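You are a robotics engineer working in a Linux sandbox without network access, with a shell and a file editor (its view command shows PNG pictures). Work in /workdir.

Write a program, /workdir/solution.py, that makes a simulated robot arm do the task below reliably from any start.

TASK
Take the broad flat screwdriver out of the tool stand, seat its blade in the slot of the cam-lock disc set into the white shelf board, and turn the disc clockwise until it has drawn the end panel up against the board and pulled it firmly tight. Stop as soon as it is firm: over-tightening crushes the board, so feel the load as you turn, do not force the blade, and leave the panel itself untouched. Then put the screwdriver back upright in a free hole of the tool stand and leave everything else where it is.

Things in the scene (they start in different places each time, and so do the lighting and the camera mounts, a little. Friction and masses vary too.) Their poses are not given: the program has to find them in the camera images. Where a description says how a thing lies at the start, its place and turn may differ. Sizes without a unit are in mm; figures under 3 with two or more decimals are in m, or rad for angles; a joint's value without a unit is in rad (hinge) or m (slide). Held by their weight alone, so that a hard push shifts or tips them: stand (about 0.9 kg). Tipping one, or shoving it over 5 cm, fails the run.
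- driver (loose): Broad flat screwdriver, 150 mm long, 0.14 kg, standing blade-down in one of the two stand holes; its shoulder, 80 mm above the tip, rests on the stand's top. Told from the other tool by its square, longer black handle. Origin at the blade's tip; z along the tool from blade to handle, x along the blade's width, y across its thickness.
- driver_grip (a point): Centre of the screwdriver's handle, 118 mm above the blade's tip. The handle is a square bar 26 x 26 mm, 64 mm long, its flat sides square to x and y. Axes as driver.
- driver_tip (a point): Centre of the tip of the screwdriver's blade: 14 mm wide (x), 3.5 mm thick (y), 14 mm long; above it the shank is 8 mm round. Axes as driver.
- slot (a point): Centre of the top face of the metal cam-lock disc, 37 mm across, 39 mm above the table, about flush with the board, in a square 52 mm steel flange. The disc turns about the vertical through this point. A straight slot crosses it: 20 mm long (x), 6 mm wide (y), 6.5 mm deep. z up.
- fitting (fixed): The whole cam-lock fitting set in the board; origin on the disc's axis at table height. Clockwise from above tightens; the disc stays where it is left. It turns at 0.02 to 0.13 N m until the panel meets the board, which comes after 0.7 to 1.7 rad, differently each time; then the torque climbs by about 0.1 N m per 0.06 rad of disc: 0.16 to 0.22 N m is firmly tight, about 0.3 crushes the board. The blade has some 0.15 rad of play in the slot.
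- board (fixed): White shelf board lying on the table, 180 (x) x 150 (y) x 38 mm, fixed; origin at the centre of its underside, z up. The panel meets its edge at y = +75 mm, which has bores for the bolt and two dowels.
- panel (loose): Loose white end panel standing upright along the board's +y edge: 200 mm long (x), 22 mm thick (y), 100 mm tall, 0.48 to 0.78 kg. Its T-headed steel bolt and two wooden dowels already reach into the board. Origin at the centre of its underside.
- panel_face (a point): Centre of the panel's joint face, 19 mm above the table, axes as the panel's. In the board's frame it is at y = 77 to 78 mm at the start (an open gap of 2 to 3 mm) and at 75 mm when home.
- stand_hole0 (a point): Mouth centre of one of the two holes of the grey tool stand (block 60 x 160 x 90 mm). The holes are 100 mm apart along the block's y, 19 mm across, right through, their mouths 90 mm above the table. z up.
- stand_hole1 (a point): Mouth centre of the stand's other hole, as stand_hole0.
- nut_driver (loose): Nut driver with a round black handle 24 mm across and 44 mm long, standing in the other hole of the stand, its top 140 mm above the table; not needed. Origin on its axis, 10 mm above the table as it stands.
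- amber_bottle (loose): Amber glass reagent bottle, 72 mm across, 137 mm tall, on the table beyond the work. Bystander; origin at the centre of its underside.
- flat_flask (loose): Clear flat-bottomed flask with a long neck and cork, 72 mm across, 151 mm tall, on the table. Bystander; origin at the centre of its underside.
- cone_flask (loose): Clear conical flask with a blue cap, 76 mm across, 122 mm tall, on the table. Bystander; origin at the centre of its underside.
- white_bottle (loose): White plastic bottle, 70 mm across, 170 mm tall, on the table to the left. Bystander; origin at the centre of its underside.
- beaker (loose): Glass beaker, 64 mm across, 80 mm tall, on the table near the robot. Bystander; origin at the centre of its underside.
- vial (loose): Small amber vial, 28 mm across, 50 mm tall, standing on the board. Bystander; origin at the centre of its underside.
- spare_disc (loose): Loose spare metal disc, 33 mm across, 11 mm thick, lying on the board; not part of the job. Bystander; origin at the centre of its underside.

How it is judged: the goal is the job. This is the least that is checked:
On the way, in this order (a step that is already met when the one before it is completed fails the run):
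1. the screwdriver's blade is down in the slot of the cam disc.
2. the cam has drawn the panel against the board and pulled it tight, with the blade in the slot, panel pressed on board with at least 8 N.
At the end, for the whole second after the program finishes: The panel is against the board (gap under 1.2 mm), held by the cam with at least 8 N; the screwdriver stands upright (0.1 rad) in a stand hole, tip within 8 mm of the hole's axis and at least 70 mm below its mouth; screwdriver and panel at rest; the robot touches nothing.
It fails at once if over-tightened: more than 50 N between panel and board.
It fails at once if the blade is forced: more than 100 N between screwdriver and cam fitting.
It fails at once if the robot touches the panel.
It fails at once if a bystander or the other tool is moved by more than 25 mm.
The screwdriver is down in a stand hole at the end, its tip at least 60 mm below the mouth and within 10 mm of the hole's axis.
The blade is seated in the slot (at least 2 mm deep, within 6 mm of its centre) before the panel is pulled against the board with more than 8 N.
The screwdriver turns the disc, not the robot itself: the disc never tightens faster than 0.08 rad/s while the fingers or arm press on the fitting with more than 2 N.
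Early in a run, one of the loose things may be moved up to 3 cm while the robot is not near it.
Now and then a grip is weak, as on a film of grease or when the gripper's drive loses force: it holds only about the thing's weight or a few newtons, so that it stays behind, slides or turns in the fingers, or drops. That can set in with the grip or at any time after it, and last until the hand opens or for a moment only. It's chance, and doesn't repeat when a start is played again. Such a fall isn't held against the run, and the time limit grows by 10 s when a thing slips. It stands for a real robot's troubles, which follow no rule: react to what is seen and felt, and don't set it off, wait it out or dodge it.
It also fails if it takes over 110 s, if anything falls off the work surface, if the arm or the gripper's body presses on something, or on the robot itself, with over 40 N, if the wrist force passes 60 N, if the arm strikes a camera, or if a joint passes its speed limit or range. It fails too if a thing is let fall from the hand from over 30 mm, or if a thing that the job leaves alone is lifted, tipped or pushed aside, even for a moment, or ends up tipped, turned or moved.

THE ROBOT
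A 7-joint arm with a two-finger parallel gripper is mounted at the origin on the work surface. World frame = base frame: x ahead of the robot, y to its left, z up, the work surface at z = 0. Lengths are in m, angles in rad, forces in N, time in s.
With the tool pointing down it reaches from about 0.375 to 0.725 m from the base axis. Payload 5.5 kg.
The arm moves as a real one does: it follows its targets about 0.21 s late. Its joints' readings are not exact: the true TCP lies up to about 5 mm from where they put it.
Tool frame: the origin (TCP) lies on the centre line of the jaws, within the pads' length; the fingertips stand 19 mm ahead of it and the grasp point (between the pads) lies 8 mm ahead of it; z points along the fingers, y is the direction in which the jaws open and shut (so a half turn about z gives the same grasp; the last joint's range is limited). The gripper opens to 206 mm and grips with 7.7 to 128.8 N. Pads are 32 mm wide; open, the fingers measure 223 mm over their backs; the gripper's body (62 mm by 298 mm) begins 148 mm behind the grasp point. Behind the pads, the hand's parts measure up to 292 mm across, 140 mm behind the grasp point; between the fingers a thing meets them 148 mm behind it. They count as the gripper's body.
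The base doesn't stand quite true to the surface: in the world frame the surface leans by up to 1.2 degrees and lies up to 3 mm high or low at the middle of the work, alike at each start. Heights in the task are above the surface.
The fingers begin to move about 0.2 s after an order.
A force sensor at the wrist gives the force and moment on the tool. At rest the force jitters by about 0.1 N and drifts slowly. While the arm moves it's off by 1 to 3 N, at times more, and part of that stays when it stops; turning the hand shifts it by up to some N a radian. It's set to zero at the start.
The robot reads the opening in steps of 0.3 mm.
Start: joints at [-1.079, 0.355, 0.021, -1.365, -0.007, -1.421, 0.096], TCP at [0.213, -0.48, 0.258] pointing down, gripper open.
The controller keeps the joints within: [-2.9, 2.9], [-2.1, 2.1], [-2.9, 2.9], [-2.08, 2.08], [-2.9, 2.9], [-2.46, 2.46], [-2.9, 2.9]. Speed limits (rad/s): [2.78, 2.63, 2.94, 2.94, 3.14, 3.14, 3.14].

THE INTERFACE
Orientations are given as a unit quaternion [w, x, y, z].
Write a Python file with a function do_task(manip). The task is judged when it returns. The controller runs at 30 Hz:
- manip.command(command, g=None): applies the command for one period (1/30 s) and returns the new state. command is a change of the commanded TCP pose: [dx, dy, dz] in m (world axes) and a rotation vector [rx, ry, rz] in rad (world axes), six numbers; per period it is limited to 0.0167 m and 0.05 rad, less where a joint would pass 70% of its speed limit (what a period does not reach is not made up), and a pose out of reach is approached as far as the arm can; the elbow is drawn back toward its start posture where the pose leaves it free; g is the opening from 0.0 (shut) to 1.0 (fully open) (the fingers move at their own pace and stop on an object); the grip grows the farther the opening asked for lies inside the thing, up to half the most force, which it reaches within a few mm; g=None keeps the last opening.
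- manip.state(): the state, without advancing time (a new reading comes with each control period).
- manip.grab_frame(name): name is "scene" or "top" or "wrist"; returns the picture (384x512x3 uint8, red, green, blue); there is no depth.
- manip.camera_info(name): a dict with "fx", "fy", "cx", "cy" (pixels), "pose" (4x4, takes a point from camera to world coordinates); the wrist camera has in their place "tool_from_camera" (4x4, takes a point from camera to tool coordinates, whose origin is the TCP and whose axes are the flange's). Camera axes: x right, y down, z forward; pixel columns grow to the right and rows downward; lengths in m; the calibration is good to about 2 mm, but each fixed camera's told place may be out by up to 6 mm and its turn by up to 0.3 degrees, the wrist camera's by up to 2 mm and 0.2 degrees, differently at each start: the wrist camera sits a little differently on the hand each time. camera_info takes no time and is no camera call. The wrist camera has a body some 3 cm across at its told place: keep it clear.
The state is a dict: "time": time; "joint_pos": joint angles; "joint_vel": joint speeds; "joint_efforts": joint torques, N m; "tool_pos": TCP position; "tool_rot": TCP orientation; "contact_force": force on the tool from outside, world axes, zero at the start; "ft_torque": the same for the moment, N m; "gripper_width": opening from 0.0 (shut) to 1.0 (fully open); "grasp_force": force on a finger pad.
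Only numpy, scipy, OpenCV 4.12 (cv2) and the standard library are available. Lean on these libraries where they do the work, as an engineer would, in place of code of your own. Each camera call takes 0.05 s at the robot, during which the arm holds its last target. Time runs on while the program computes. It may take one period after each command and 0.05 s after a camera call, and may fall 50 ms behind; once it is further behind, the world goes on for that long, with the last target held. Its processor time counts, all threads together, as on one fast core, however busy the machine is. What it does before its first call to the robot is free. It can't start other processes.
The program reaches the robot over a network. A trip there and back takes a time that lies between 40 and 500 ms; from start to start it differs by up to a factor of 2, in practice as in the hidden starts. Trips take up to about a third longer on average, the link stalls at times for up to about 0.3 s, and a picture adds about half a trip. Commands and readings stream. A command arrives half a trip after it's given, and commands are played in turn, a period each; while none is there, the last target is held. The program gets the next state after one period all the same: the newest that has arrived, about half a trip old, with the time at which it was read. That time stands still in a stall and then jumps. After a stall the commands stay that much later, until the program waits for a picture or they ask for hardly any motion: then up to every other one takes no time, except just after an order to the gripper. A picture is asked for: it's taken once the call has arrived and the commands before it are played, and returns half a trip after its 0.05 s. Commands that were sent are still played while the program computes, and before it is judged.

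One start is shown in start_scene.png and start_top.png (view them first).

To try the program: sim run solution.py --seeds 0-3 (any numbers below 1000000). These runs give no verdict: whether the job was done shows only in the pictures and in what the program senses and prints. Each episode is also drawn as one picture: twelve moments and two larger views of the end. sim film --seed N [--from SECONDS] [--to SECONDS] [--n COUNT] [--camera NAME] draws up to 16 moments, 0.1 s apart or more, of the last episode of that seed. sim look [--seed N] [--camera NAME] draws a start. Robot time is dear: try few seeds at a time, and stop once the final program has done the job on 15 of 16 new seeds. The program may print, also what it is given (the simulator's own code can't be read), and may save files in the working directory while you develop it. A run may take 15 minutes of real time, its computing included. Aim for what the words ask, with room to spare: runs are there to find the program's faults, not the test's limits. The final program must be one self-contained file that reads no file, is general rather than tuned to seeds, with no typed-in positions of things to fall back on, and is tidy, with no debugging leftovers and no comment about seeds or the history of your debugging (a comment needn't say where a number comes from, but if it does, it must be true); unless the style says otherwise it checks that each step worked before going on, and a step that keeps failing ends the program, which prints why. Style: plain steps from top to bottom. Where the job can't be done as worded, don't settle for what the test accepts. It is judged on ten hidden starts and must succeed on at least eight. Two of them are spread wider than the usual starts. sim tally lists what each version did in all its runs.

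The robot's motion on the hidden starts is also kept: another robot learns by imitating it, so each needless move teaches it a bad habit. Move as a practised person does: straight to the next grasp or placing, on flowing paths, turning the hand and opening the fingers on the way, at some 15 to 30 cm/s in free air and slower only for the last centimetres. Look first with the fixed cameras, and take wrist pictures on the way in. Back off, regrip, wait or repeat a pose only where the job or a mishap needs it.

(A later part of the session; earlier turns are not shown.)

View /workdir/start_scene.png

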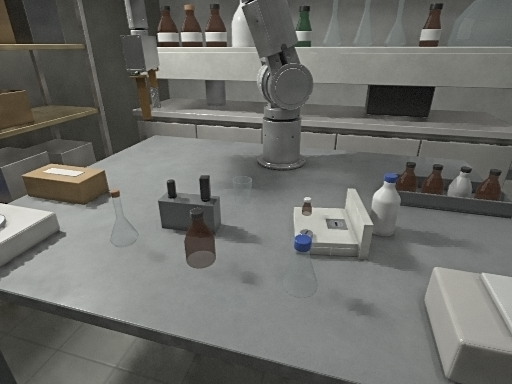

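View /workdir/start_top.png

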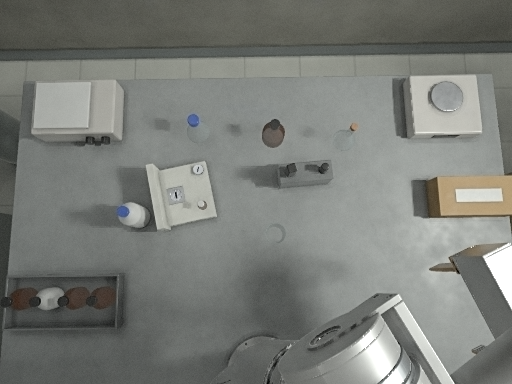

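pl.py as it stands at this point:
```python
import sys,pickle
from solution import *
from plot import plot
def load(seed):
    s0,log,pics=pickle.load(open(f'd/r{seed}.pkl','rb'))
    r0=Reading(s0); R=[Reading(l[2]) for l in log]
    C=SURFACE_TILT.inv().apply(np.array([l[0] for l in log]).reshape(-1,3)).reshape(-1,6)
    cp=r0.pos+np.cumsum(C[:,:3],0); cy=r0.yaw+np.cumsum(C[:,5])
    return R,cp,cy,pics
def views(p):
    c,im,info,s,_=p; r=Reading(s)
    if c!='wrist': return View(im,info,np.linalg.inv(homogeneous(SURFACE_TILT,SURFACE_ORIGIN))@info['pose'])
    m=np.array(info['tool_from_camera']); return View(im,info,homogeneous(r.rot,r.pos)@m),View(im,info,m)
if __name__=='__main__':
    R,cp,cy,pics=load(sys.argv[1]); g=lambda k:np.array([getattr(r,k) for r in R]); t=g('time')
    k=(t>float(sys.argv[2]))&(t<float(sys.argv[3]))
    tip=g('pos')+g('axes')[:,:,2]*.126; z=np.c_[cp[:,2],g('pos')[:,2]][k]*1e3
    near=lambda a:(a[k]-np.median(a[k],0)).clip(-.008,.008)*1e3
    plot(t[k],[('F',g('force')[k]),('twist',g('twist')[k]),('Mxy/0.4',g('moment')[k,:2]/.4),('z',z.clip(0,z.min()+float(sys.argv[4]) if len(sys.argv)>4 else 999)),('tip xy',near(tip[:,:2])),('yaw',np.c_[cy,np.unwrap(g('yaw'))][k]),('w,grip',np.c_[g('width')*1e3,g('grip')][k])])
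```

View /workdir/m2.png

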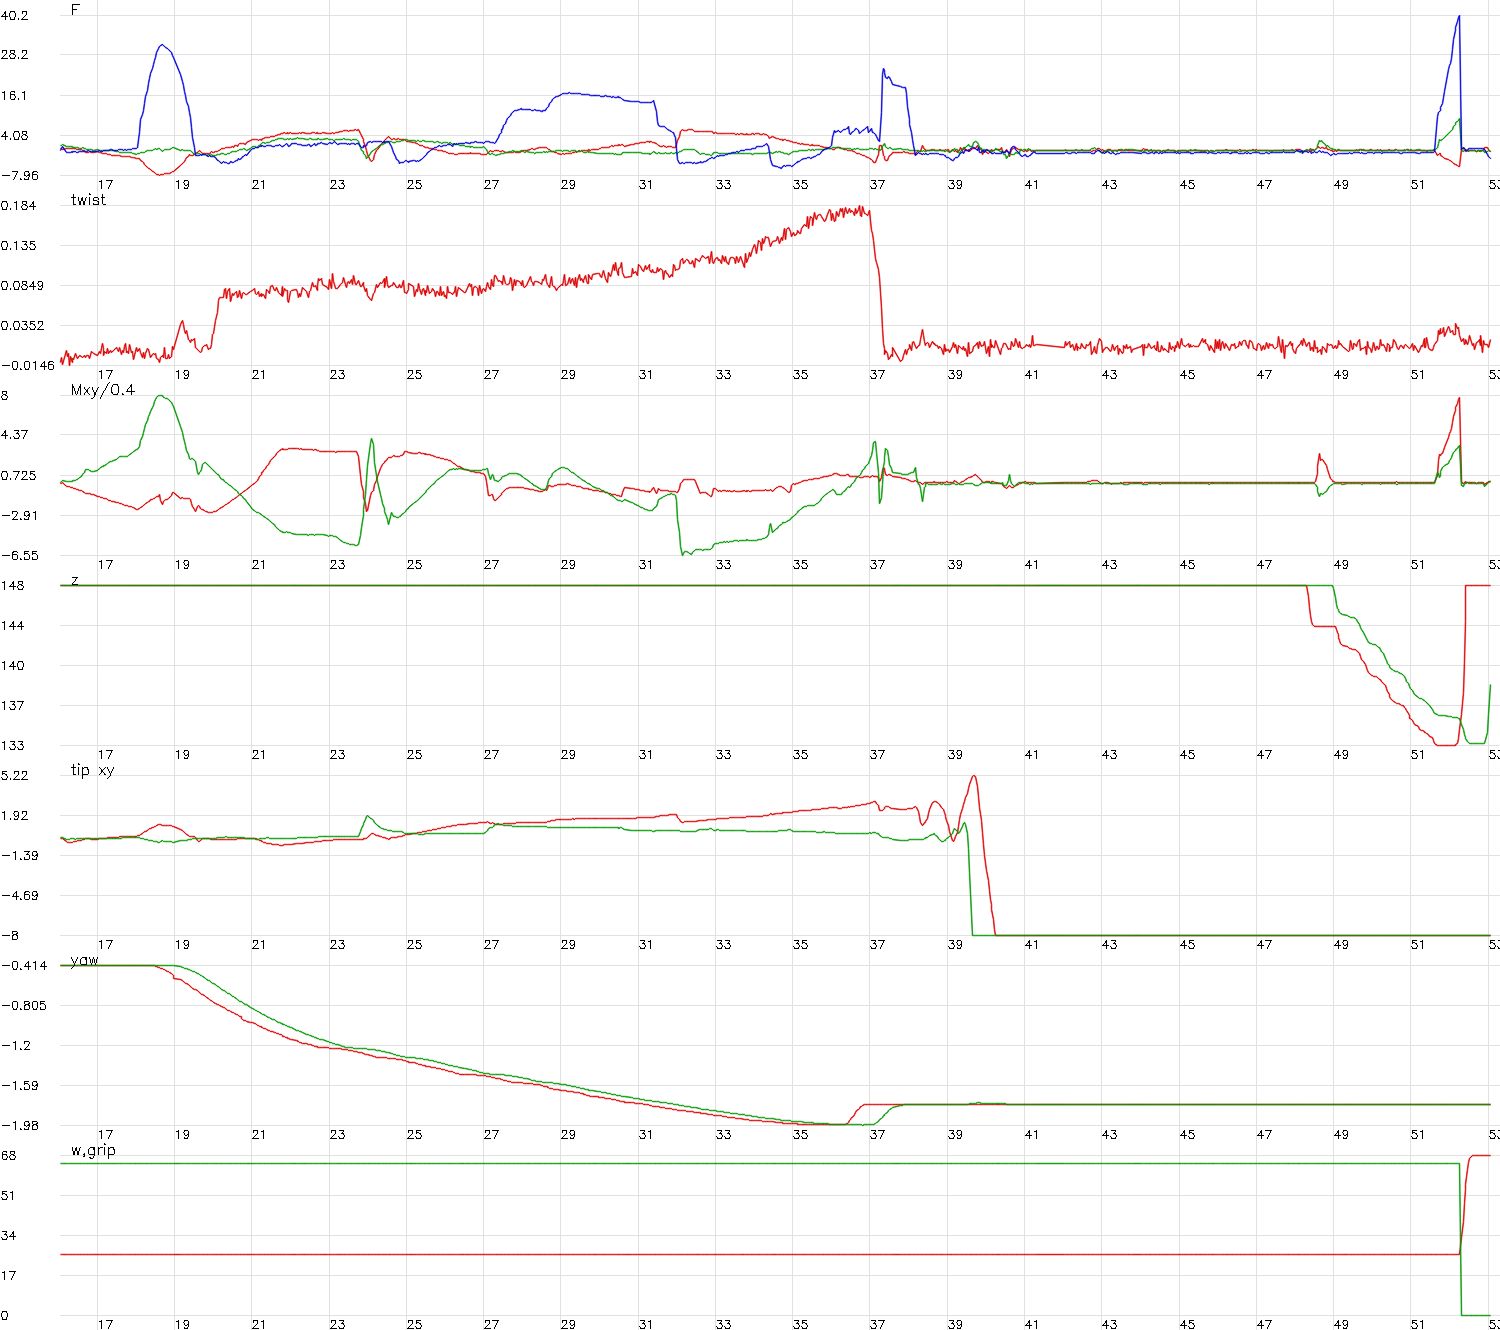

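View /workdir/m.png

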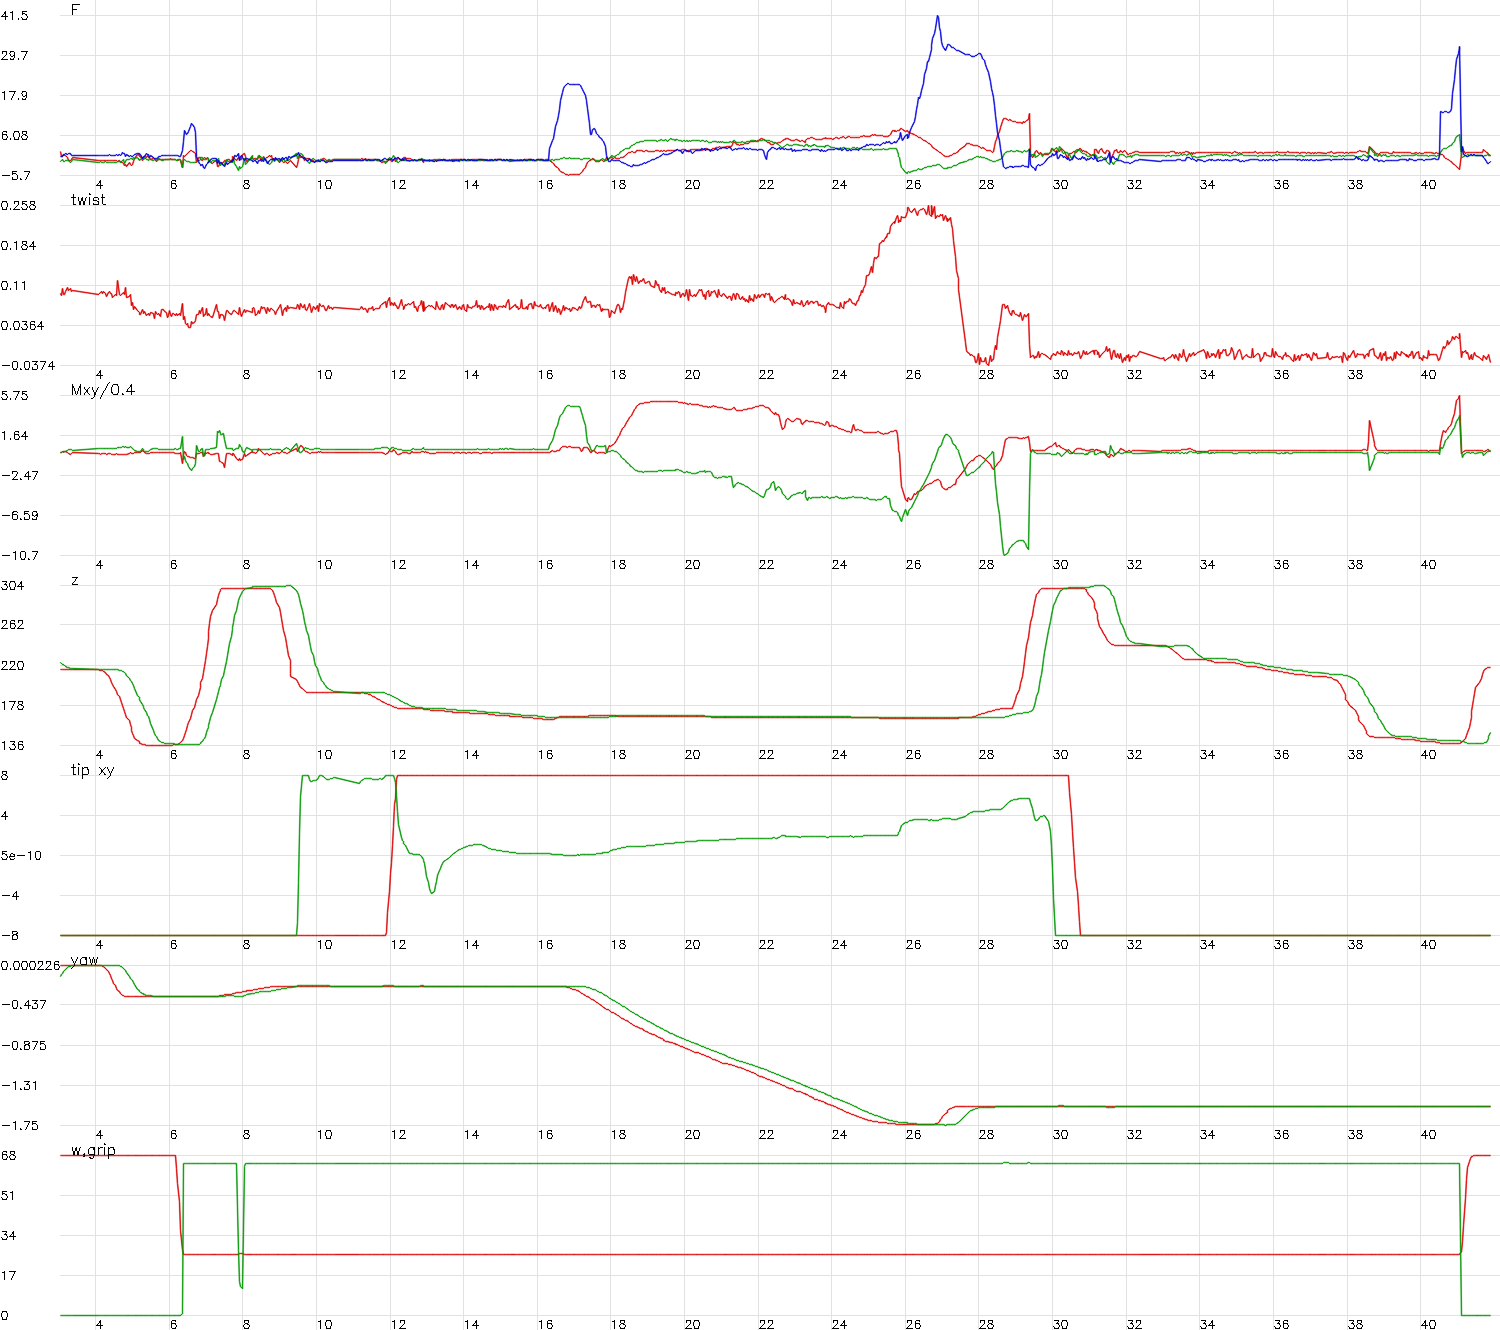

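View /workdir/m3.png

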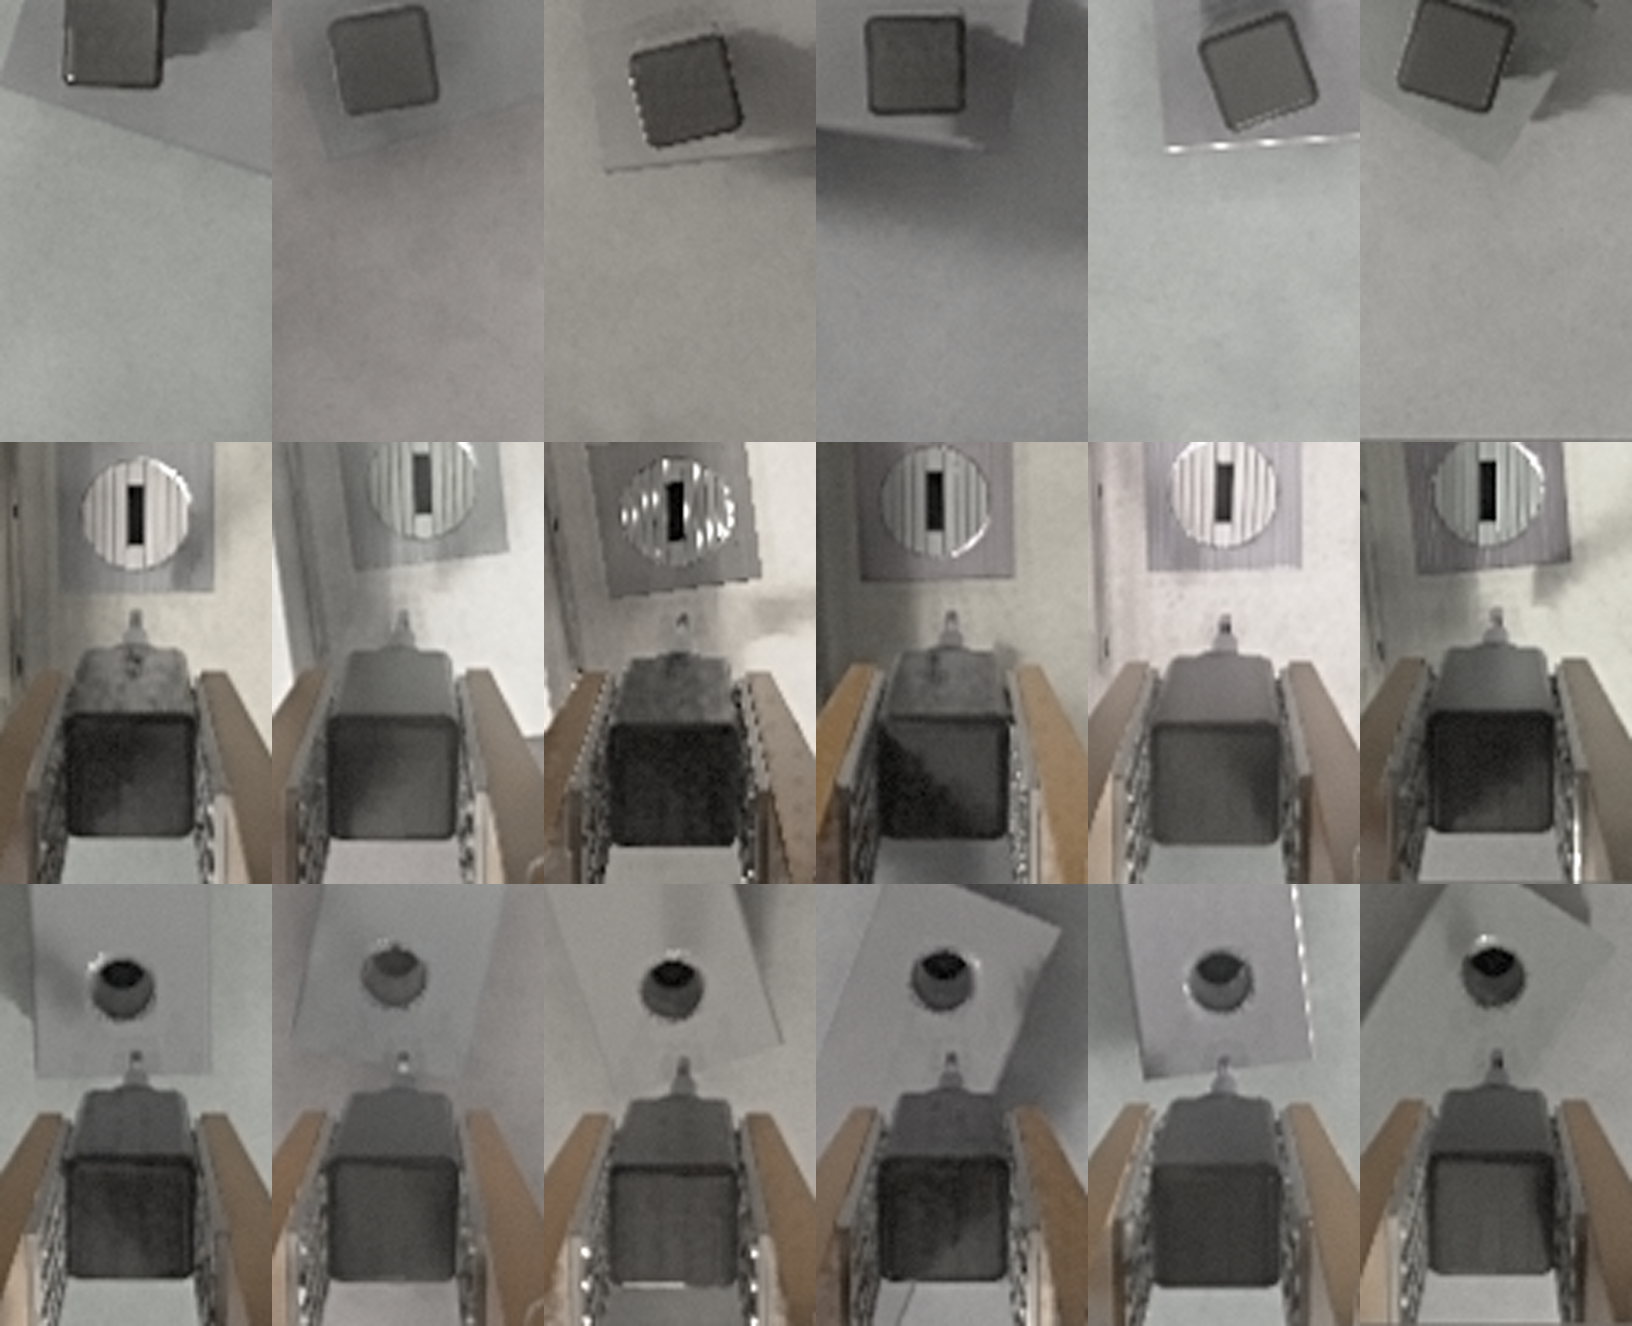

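```bash
cd /workdir; cat > t3.py <<'E'
from pl import *
import sys
im=np.full((1000,1500,3),255,np.uint8)
for n,s in enumerate(map(int,sys.argv[1:])):
    R,cp,cy,pics=load(s); g=lambda k:np.array([getattr(r,k) for r in R]); t=g('time')
    free=(g('pos')[:,2]>.172)|(g('grip')<1)
    y=g('yaw'); tw=ndimage.uniform_filter1d(g('twist'),5); ox,oy=n%3*500+350,n//3*500+280
    cv2.line(im,(ox-350,oy),(ox+100,oy),(0,0,0)); cv2.line(im,(ox,oy-250),(ox,oy+200),(0,0,0)); cv2.putText(im,str(s),(ox-300,oy-200),0,1,(0,0,0))
    for q in (-.05,.05,.1): cv2.line(im,(ox-350,int(oy-q*2000)),(ox+100,int(oy-q*2000)),(200,)*3)
    for i in np.where(free)[0]: cv2.circle(im,(int(ox+y[i]*160),int(oy-tw[i]*2000)),1,(255,0,0) if t[i]<4 else (0,160,0) if t[i]<20 else (0,0,255))
    print(s)
    for k in [0]+[p[-1] for p in pics if p[0]=='wrist']:
        if k<len(t)-10: print('  %.1f yaw %.3f tw %.4f'%(t[k],y[k],g('twist')[k:k+10].mean()),g('force')[k:k+10].mean(0).round(2),g('moment')[k:k+10].mean(0).round(3))
cv2.imwrite('m.png',im)
E
python3 t3.py 0 1 2 3 4 5
```

View /workdir/m.png

```text
0
  1.0 yaw -1.154 tw 0.0003 [-0.05 -0.06  0.  ] [-0.005  0.004  0.   ]
  3.9 yaw 0.000 tw 0.0459 [-5.54 -2.17 -0.04] [-0.08   0.193  0.046]
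  11.0 yaw -0.332 tw 0.0307 [-4.21 -0.91 -1.41] [-0.02   0.135  0.031]
  43.7 yaw -1.938 tw 0.0052 [ 3.37 -2.18 -1.34] [-0.063 -0.147  0.005]
1
  0.7 yaw -1.154 tw -0.0004 [0.01 0.11 0.03] [ 0.001  0.002 -0.   ]
  3.4 yaw 0.000 tw 0.0669 [1.32 3.75 0.02] [ 0.016 -0.004  0.067]
  11.0 yaw 0.203 tw 0.0765 [ 1.23  4.44 -1.33] [ 0.035 -0.014  0.077]
  33.4 yaw -1.075 tw 0.0053 [ 0.16  0.33 -1.23] [ 0.009 -0.01   0.005]
2
  1.1 yaw -1.154 tw -0.0004 [0.03 0.02 0.07] [ 0.002  0.002 -0.   ]
  3.9 yaw 0.000 tw -0.0044 [-0.19  1.31  0.13] [-0.019  0.001 -0.004]
  10.5 yaw -0.414 tw -0.0076 [ 0.19  0.88 -1.36] [ 0.01  -0.015 -0.008]
  42.0 yaw -1.776 tw 0.0099 [-0.62 -0.48 -1.32] [ 0.014 -0.031  0.01 ]
3
  0.8 yaw -1.154 tw -0.0012 [ 0.   -0.05 -0.01] [ 0.002  0.001 -0.001]
  3.5 yaw 0.000 tw 0.0006 [-1.24  0.16 -0.09] [-0.006  0.021  0.001]
  10.7 yaw 0.034 tw -0.0036 [-1.19  0.1  -1.56] [ 0.009  0.008 -0.004]
  17.7 yaw 0.033 tw 0.0025 [-4.62  1.07 23.41] [0.348 1.33  0.003]
  31.7 yaw -1.331 tw -0.0019 [-0.1  5.1 -1.4] [ 2.132  0.11  -0.004]
  36.2 yaw -1.330 tw 0.0021 [ 0.04 -0.07 -1.41] [ 0.007 -0.015  0.002]
4
  1.4 yaw -1.154 tw -0.0007 [ 0.06  0.06 -0.03] [ 0.004  0.001 -0.001]
  4.8 yaw -0.000 tw 0.0251 [ 2.68 -0.99  0.02] [-0.032 -0.079  0.025]
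  11.4 yaw -0.302 tw 0.0126 [ 1.85 -0.99 -1.19] [-0.02  -0.063  0.013]
  19.2 yaw -0.317 tw 0.0119 [-2.03  1.01 26.73] [0.794 1.51  0.013]
  34.3 yaw -1.632 tw 0.0307 [ 4.8   1.95 -2.08] [ 0.364 -2.069  0.032]
  38.1 yaw -1.632 tw -0.0026 [-0.37  1.02 -1.28] [ 0.046 -0.015 -0.003]
5
  1.1 yaw -1.154 tw -0.0016 [ 0.06  0.03 -0.  ] [ 0.003 -0.004 -0.002]
  4.1 yaw 0.000 tw 0.0949 [-1.43 -1.93  0.1 ] [-0.123  0.09   0.095]
  11.2 yaw -0.230 tw 0.0656 [-1.11 -1.32 -1.31] [-0.073  0.06   0.066]
  32.9 yaw -1.549 tw -0.0249 [ 0.99 -0.04 -1.41] [ 0.005 -0.08  -0.025]
```

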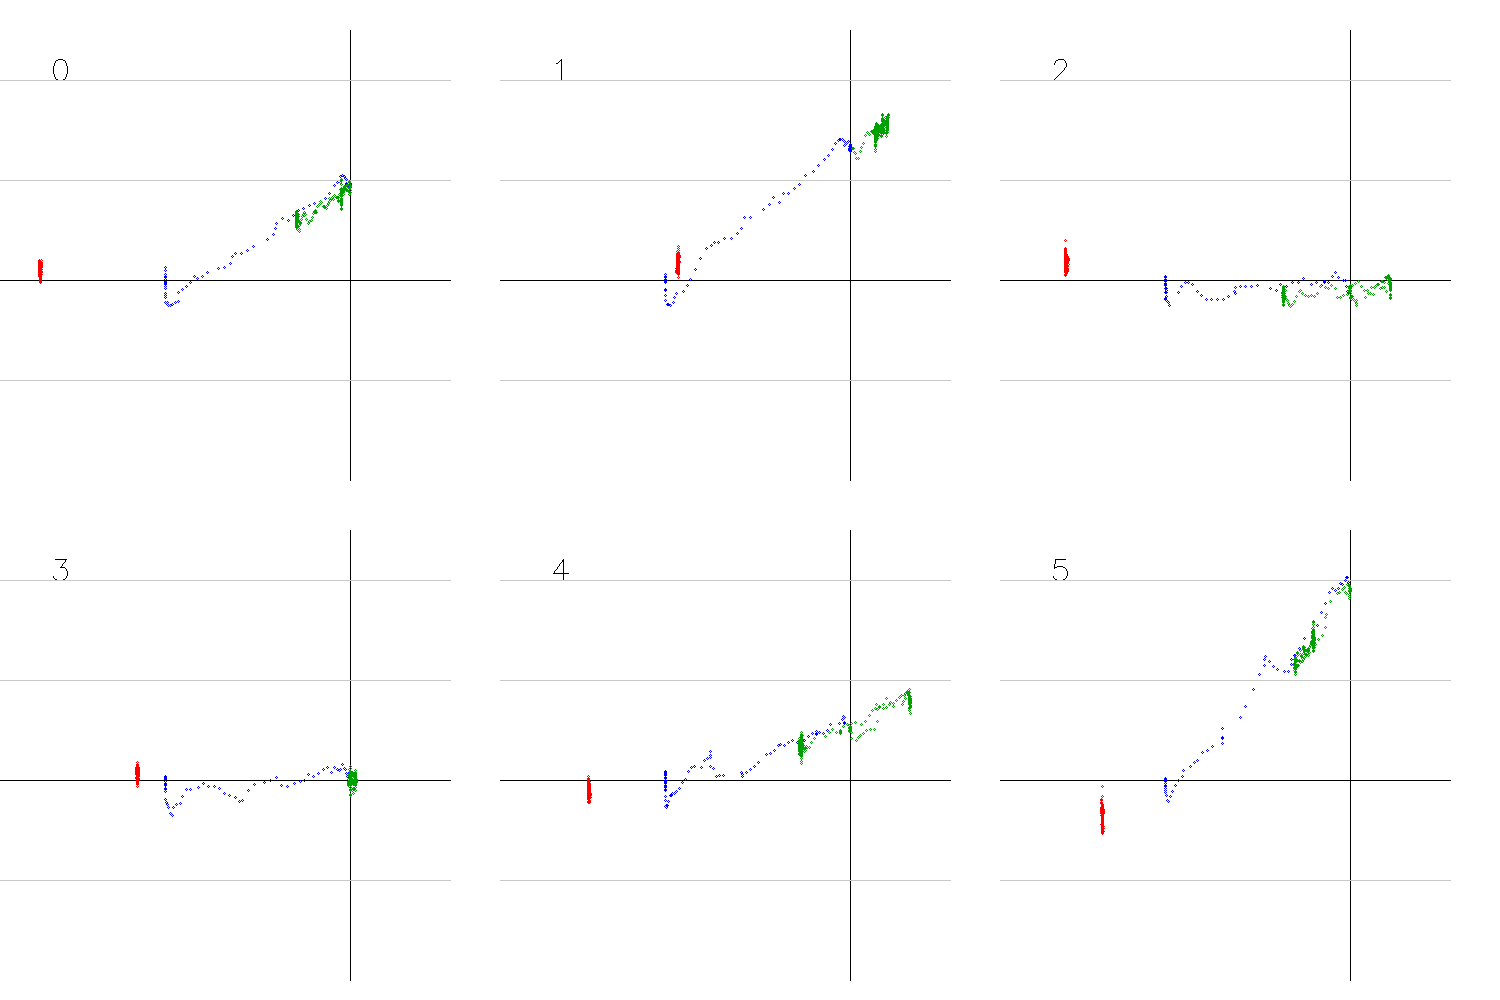

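```bash
cd /workdir; cat > t4.py <<'E'
from pl import *
import sys
for s in map(int,sys.argv[1:]):
    R,cp,cy,pics=load(s); g=lambda k:np.array([getattr(r,k) for r in R]); t=g('time'); y=g('yaw'); tw=g('twist'); F=g('force'); z=g('pos')[:,2]
    w=[p[-1] for p in pics if p[0]=='wrist']
    free=(np.arange(len(t))<w[1]+40)&((g('grip')<1)|(z>.225)|(np.arange(len(t))>=w[1]))
    e=slice(w[-1],w[-1]+30); ye=y[e].mean()
    B=lambda y:np.c_[np.ones_like(y),np.cos(y),np.sin(y)]
    _,u=np.unique(t,return_index=True); om=np.gradient(ndimage.gaussian_filter1d(y[u],2),t[u]); al=np.interp(t,t[u],np.gradient(om,t[u]))
    out=[]
    for X,Xe in ((B(y),B(y[e])),(np.c_[B(y),al],np.c_[B(y[e]),al[e]]),(np.c_[np.ones_like(y),F[:,:2]],np.c_[np.ones(30),F[e,:2]])):
        c=np.linalg.lstsq(X[free],tw[free],rcond=None)[0]; out.append('%+.4f (rms %.4f) %s'%((Xe@c).mean()-tw[e].mean(),(X@c-tw)[free].std(),c.round(4)))
    print(s,'%.2f'%ye,*out)
E
python3 t4.py 0 1 2 3 4 5
```

```text
0 -1.94 -0.0168 (rms 0.0055) [0.0366 0.0096 0.0494] -0.0166 (rms 0.0055) [ 0.0368  0.0094  0.0494 -0.0001] -0.0337 (rms 0.0086) [-0.0048 -0.0081 -0.0015]
1 -1.08 -0.0063 (rms 0.0055) [0.0213 0.0454 0.0485] -0.0061 (rms 0.0055) [ 0.0226  0.0439  0.049  -0.0002] +0.0075 (rms 0.0126) [0.0099 0.0031 0.0135]
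2 -1.78 -0.0046 (rms 0.0057) [ 0.0084 -0.0134  0.0076] -0.0043 (rms 0.0056) [ 0.0087 -0.0137  0.0077 -0.0002] -0.0140 (rms 0.0059) [-0.0055 -0.      0.0004]
3 -1.33 -0.0111 (rms 0.0056) [-0.0077  0.0075  0.0019] -0.0104 (rms 0.0055) [-0.0064  0.0062  0.0022 -0.0004] -0.0051 (rms 0.0058) [-0.0018 -0.0007  0.0016]
4 -1.63 +0.0010 (rms 0.0060) [ 0.0322 -0.0052  0.0354] +0.0010 (rms 0.0059) [ 0.0321 -0.0051  0.0353  0.0001] -0.0049 (rms 0.0072) [-0.0015  0.0096 -0.0029]
5 -1.55 +0.0099 (rms 0.0065) [0.0952 0.0006 0.1072] +0.0104 (rms 0.0064) [ 0.0945  0.0011  0.106  -0.0003] +0.0484 (rms 0.0246) [ 0.0331 -0.007  -0.0153]
```

```bash
cd /workdir; cat > t5.py <<'E'
from pl import *
rows=[];T=np.arange(0,18,.033)
for s in range(6):
    R,cp,cy,pics=load(s); g=lambda k:np.array([getattr(r,k) for r in R]); t=g('time'); y=g('yaw'); tw=g('twist'); F=g('force'); z=g('pos')[:,2]
    w=[p[-1] for p in pics if p[0]=='wrist']
    free=((g('grip')<1)|(z>.172))
    X=np.c_[np.ones_like(y),np.cos(y),np.sin(y)]
    c=np.linalg.lstsq(X[free],tw[free],rcond=None)[0]
    r=ndimage.uniform_filter1d((tw-X@c)*free,5)
    rows.append((str(s)+str(c.round(3)),np.c_[np.interp(T,t,r),np.interp(T,t,y)*.01,np.interp(T,t+0,r*0)]))
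    print(s,[round(r[free&(t>a)&(t<a+4)].mean(),4) for a in range(0,52,4) if (free&(t>a)&(t<a+4)).sum()>20])
plot(T,rows)
E
python3 t5.py
```

View /workdir/m.png

```text
0 [np.float64(0.0002), np.float64(-0.0015), np.float64(0.0005), np.float64(0.0009), np.float64(0.0012), np.float64(-0.0009), np.float64(0.0004)]
1 [np.float64(-0.0025), np.float64(-0.0017), np.float64(0.0008), np.float64(0.0006), np.float64(0.003), np.float64(-0.0002), np.float64(0.0001), np.float64(0.0002)]
2 [np.float64(0.0009), np.float64(-0.0007), np.float64(-0.0004), np.float64(0.0004), np.float64(-0.0014), np.float64(-0.0009), np.float64(0.0004)]
3 [np.float64(0.0003), np.float64(-0.0002), np.float64(-0.001), np.float64(0.0002), np.float64(0.0008), np.float64(0.0), np.float64(-0.0003), np.float64(0.0011)]
4 [np.float64(0.0016), np.float64(-0.0008), np.float64(-0.0005), np.float64(-0.0002), np.float64(-0.0003), np.float64(-0.0001), np.float64(0.0002)]
5 [np.float64(0.0045), np.float64(-0.0012), np.float64(-0.002), np.float64(0.0004), np.float64(0.0021), np.float64(0.0), np.float64(-0.002), np.float64(-0.0018)]
```

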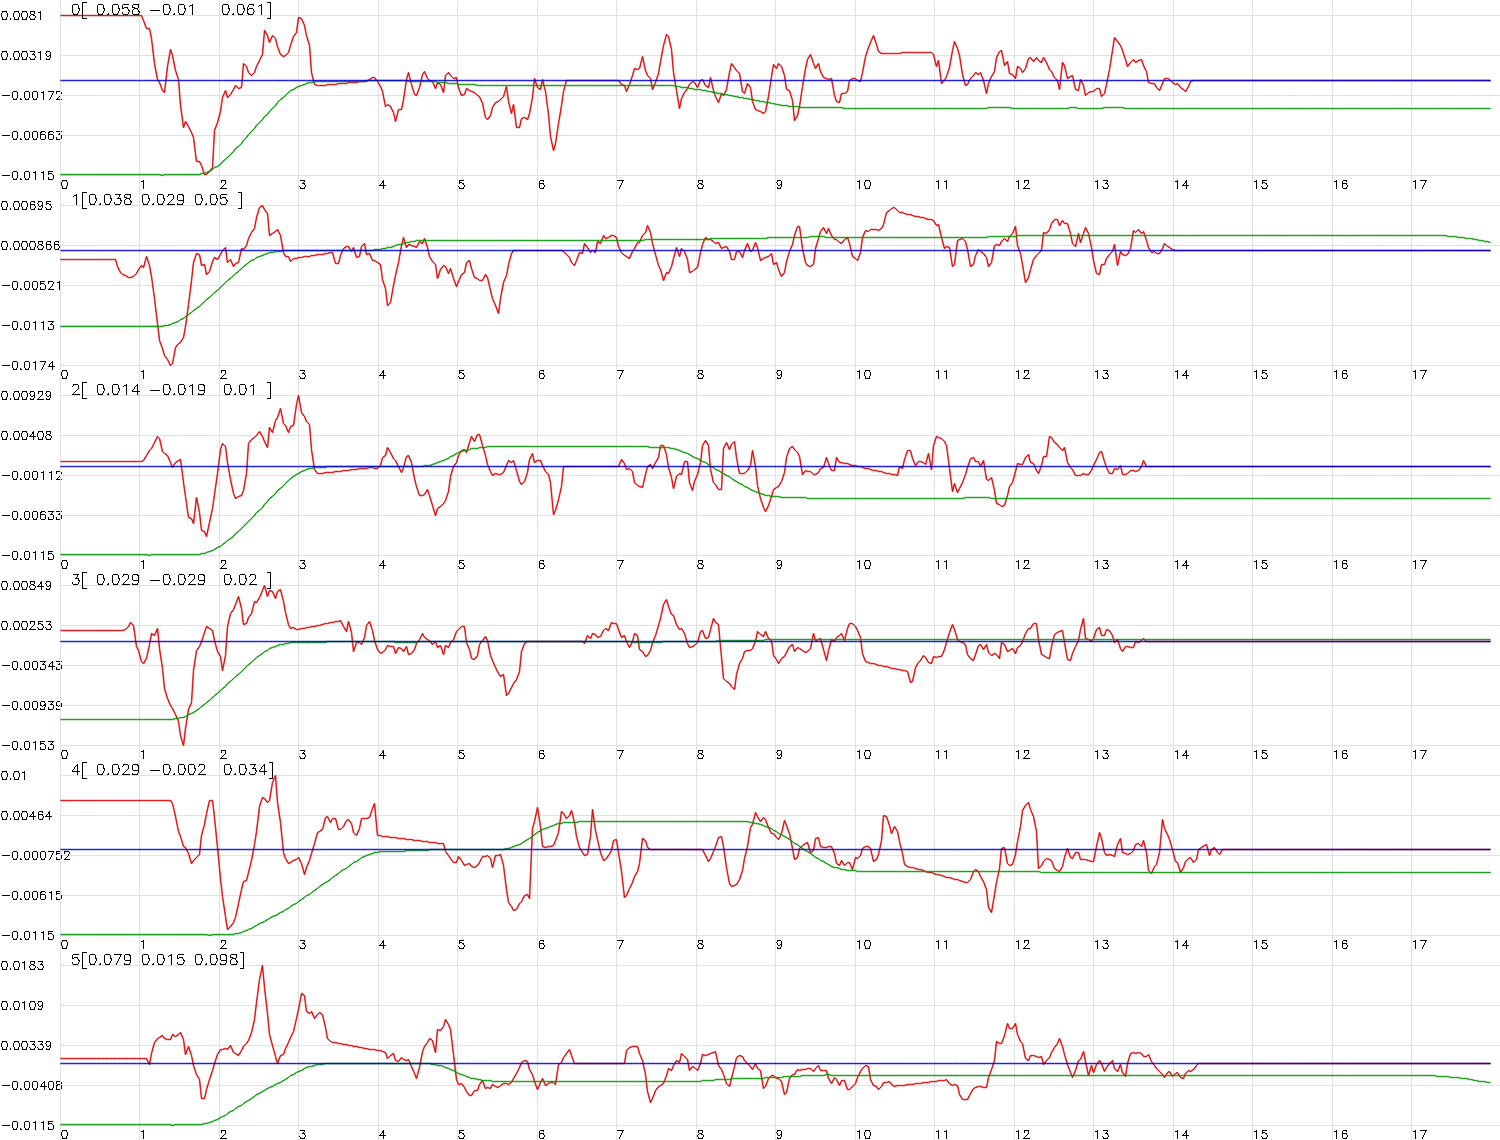

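```bash
cd /workdir; cat > t4.py <<'E'
from pl import *
import sys
for s in map(int,sys.argv[1:]):
    R,cp,cy,pics=load(s); g=lambda k:np.array([getattr(r,k) for r in R]); t=g('time'); y=g('yaw'); tw=g('twist'); F=g('force'); z=g('pos')[:,2]
    w=[p[-1] for p in pics if p[0]=='wrist']
    free=(np.arange(len(t))<w[1]+60)&((g('grip')<1)|(z>.225)|(np.arange(len(t))>=w[1]))
    e=slice(w[-1],w[-1]+40); ye=y[e].mean()
    X=np.c_[np.cos(y)-np.cos(y[0]),np.sin(y)-np.sin(y[0])]
    out=[]
    for lam in (0,.03,.1,.3,1):
        c=np.linalg.solve(X[free].T@X[free]+lam*np.eye(2),X[free].T@tw[free]); out.append('%+.4f'%((X[e]@c).mean()-tw[e].mean()))
    print(s,'%.2f'%ye,*out, 'true peak %.3f'%(ndimage.uniform_filter1d(tw,7).max()-tw[e].mean()))
E
python3 t4.py 0 1 2 3 4 5
```

```text
0 -1.94 -0.0016 -0.0022 -0.0035 -0.0064 -0.0121 true peak 0.215
1 -1.08 -0.0029 -0.0029 -0.0029 -0.0030 -0.0030 true peak 0.255
2 -1.78 +0.0057 +0.0056 +0.0054 +0.0048 +0.0032 true peak 0.170
3 -1.33 -0.0014 -0.0015 -0.0017 -0.0022 -0.0029 true peak 0.182
4 -1.63 +0.0051 +0.0050 +0.0049 +0.0045 +0.0035 true peak 0.211
5 -1.55 +0.0131 +0.0125 +0.0110 +0.0080 +0.0029 true peak 0.269
```

```bash
cd /workdir; cat > t6.py <<'E'
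from pl import *
import sys
rows=[];T=np.arange(-1,24,.033)
for s in map(int,sys.argv[1:]):
    R,cp,cy,pics=load(s); g=lambda k:np.array([getattr(r,k) for r in R]); t=g('time'); F=g('force'); z=g('pos')[:,2]
    w=[p[-1] for p in pics if p[0]=='wrist']
    k=w[1]+np.argmax(F[w[1]:,2]>3); I=lambda a:np.interp(T+t[k],t,a)
    rows.append((str(s),np.c_[I(cp[:,2]-z[k]).clip(-1,.008)*1e3,I(z-z[k]).clip(-1,.008)*1e3,I(F[:,2])/5,I(g('twist'))*30]))
plot(T,rows,H=280)
E
python3 t6.py 0 1 2 5
```

View /workdir/m.png

```bash
cd /workdir; cat > t7.py <<'E'
from pl import *
import time
def line(a,b,n=6): return np.linspace(a,b,n)*1e-3
def edges(cross=False):
    bx,by=(1.75,7) if cross else (7,1.75)
    # points, outward normal, weight
    E=[(line([-12.5,-8,149.5],[-12.5,8,149.5]),[-1,0,0]),
       (line([12.5,-8,149.5],[12.5,8,149.5]),[1,0,0]),
       (line([-8,12.7,149],[8,12.7,149]),[0,1,0]),(line([-8,-12.7,149],[8,-12.7,149]),[0,-1,0]),
       (np.r_[line([13,7,87],[13,10,87],3),line([13,-7,87],[13,-10,87],3)],[1,0,0]),
       (line([11,13,88],[11,13,104]),[0,1,0]),(line([11,-13,88],[11,-13,104]),[0,-1,0]),
       (line([bx,-by*.6,0],[bx,by*.6,0]),[1,0,0]),
       (line([bx,by,2],[bx,by,14]),[0,1,0]),(line([bx,-by,2],[bx,-by,14]),[0,-1,0]),
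       (line([0,4,14],[0,4,26]),[0,1,0]),(line([0,-4,14],[0,-4,26]),[0,-1,0])]
    P=np.array([e[0] for e in E]); N=np.array([e[1] for e in E])[:,None]*.0009
    return np.array([P+N,P-N])
def pose_pts(P,p):
    x,y,z,tilt,sk=np.moveaxis(np.asarray(p)[...,None,None,None,:],-1,0)
    along=.118-P[...,2]; c,s=np.cos(tilt),np.sin(tilt)
    return np.stack([x+c*P[...,0]+s*along,y+P[...,1]+sk*along,z+c*along-s*P[...,0]],-1)
def contrast(v,P,p):
    q=v.sample(pose_pts(P,p)); return (q[...,0,:,:]-q[...,1,:,:]).mean(-1)
def fit(v,cross=False):
    P=edges(cross)
    sc=lambda p:(np.log1p(np.maximum(contrast(v,P,p),-.05)/.15)).mean(-1)
    best=None
    ys=np.arange(-.004,.0041,.0005)
    G=np.stack(np.meshgrid(np.arange(-.004,.0041,.001),ys,.008,0,0,indexing='ij'),-1).reshape(-1,5)
    y=G[sc(G).argmax(),1]
    G=np.stack(np.meshgrid(np.arange(-.006,.0061,.001),y,np.arange(0,.04,.003),np.arange(-.1,.101,.0125),0,indexing='ij'),-1).reshape(-1,5)
    p,q=refine(lambda p:sc(p)-(p[4]/.03)**2,G[sc(G).argmax()],np.array([.0005,.0005,.002,.006,.004]))
    return p,q,contrast(v,P,p)
if __name__=='__main__':
  np.set_printoptions(precision=2,suppress=True,linewidth=170)
  cols=[]
  for s in range(6):
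    R,cp,cy,pics=load(s); w=[p for p in pics if p[0]=='wrist']; col=[]
    for pic in (w[1],w[-1]):
        _,h=views(pic); t=time.process_time(); p,q,c=fit(h); t=time.process_time()-t
        tip=pose_pts(np.zeros((1,1,1,3)),p).ravel()
        print(s,p*1e3,'tip',tip*1e3,'%.2f cross %.2f t %.3f'%(q,fit(h,True)[1],t),c)
        im=cv2.resize(h.image[175:265,215:285],None,fx=4,fy=4,interpolation=cv2.INTER_CUBIC)
        for u in h.project(pose_pts(edges(),p).mean(0)).reshape(-1,2): cv2.circle(im,tuple(((u-[214.5,174.5])*4).astype(int)),0,(255,0,0))
        col.append(im)
    cols.append(np.vstack(col))
  cv2.imwrite('m2.png',np.hstack(cols)[...,::-1])
E
python3 t7.py
```

View /workdir/m2.png

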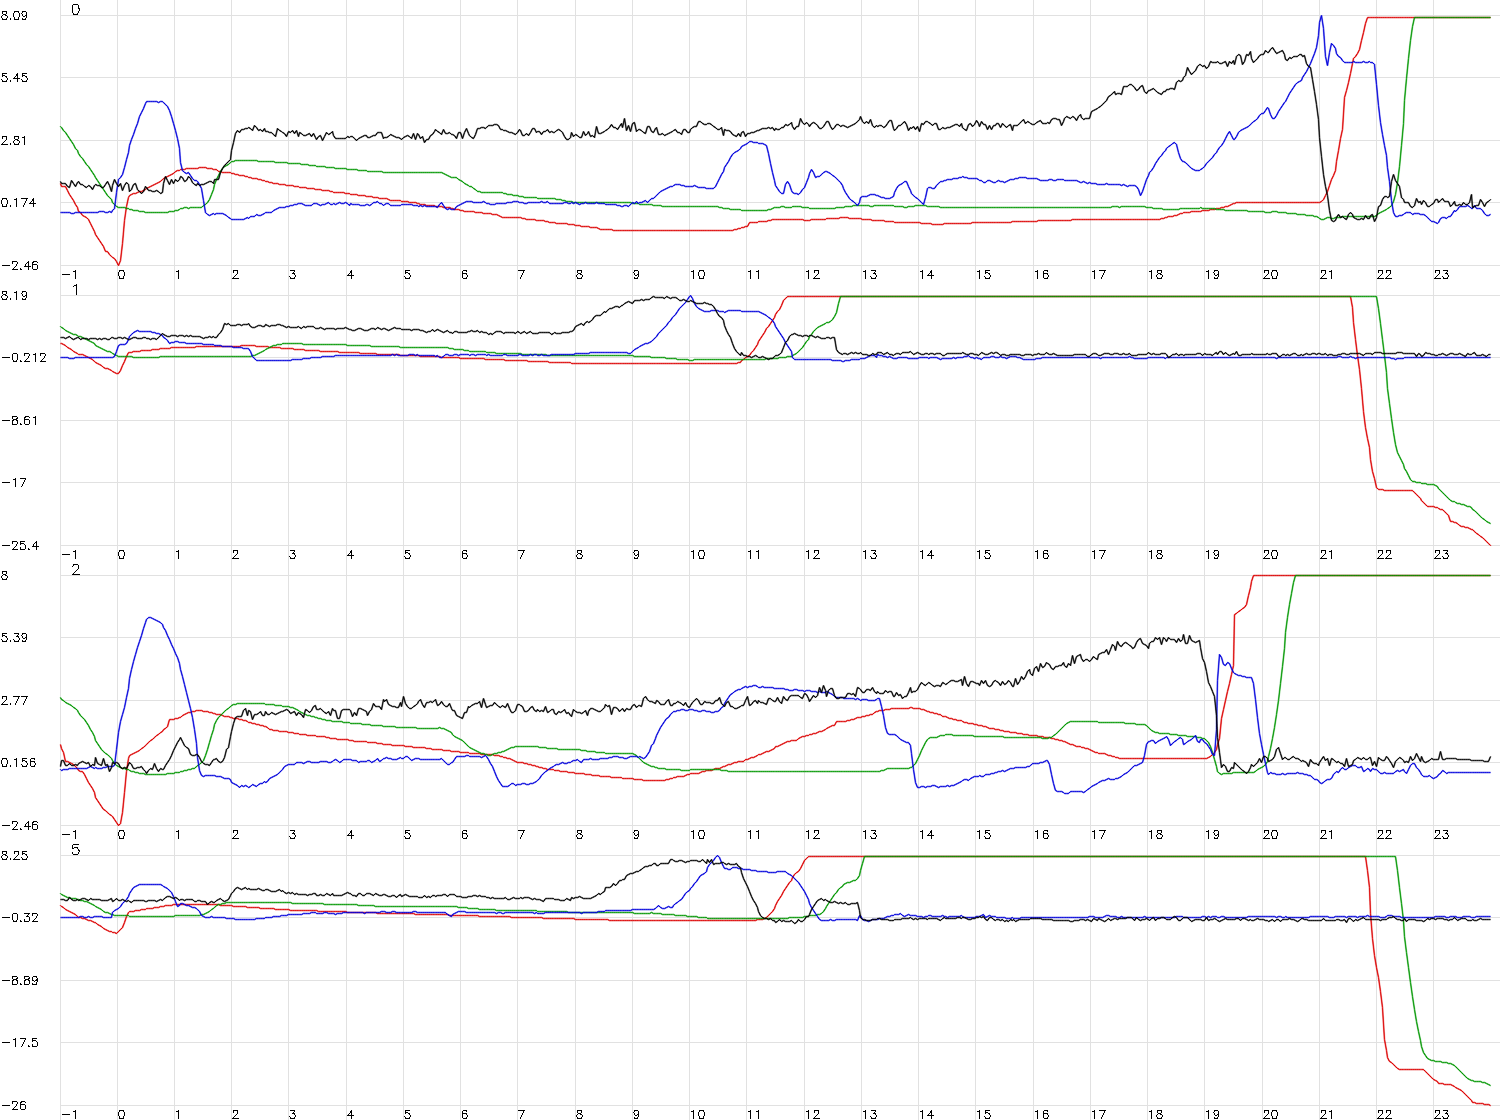

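```text
0 [ 1.75 -0.45  8.89  8.87 -1.51] tip [  2.8   -0.62 126.89] 1.33 cross 1.15 t 0.120 [0.91 0.82 0.89 0.67 0.34 0.37 0.3  0.26 0.4  0.36 0.21 0.13]
0 [ 1.33 -0.47 11.47 15.83 -1.09] tip [  3.2   -0.59 129.46] 1.38 cross 1.12 t 0.095 [0.98 0.5  0.74 0.77 0.48 0.36 0.35 0.37 0.33 0.38 0.27 0.22]
1 [ 1.26 -2.22  9.22 10.87  1.19] tip [  2.54  -2.08 127.22] 1.13 cross 0.98 t 0.085 [0.76 0.48 0.68 0.68 0.34 0.39 0.12 0.14 0.36 0.15 0.28 0.04]
1 [ 0.87 -2.19 11.6  16.6   0.68] tip [  2.83  -2.11 129.58] 1.05 cross 0.91 t 0.069 [0.54 0.28 0.71 0.6  0.21 0.22 0.22 0.27 0.27 0.17 0.12 0.12]
2 [-1.11 -0.11 11.44 17.09 -0.31] tip [  0.91  -0.15 129.43] 1.18 cross 1.15 t 0.076 [1.15 0.61 0.31 0.46 0.36 0.27 0.33 0.3  0.34 0.26 0.06 0.19]
2 [-1.71 -0.38 15.94  1.22  4.44] tip [ -1.56   0.14 133.94] 1.19 cross 0.96 t 0.078 [0.46 0.53 0.37 0.34 0.48 0.48 0.42 0.16 0.41 0.39 0.21 0.17]
3 [ 0.08 -0.74 13.92 16.63 -0.07] tip [  2.05  -0.75 131.91] 1.16 cross 0.92 t 0.080 [0.89 0.42 1.24 0.62 0.3  0.04 0.04 0.34 0.38 0.33 0.22 0.16]
3 [ 1.21 -0.89  9.57 11.83  1.05] tip [  2.61  -0.77 127.56] 1.32 cross 1.05 t 0.071 [0.96 0.46 0.89 0.81 0.41 0.12 0.28 0.36 0.41 0.43 0.22 0.2 ]
4 [-0.81 -0.87 12.29 -0.16  1.79] tip [ -0.83  -0.66 130.29] 1.22 cross 0.95 t 0.095 [0.5  0.54 0.39 0.42 0.47 0.3  0.3  0.29 0.65 0.47 0.21 0.08]
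4 [-0.95 -0.88 13.14 15.14 -0.21] tip [  0.83  -0.91 131.12] 1.20 cross 1.00 t 0.098 [1.07 0.27 0.47 0.45 0.45 0.29 0.42 0.21 0.21 0.22 0.23 0.29]
5 [ 0.07 -0.44 17.96 19.43 -1.62] tip [  2.37  -0.63 135.94] 1.30 cross 1.06 t 0.087 [0.81 0.78 0.67 0.55 0.44 0.48 0.25 0.22 0.34 0.21 0.25 0.22]
5 [ 1.02 -0.17 13.86 -1.99  1.22] tip [  0.79  -0.02 131.86] 1.29 cross 1.04 t 0.076 [0.65 0.45 0.62 0.72 0.59 0.33 0.47 0.38 0.8  0.46 0.05 0.02]
```

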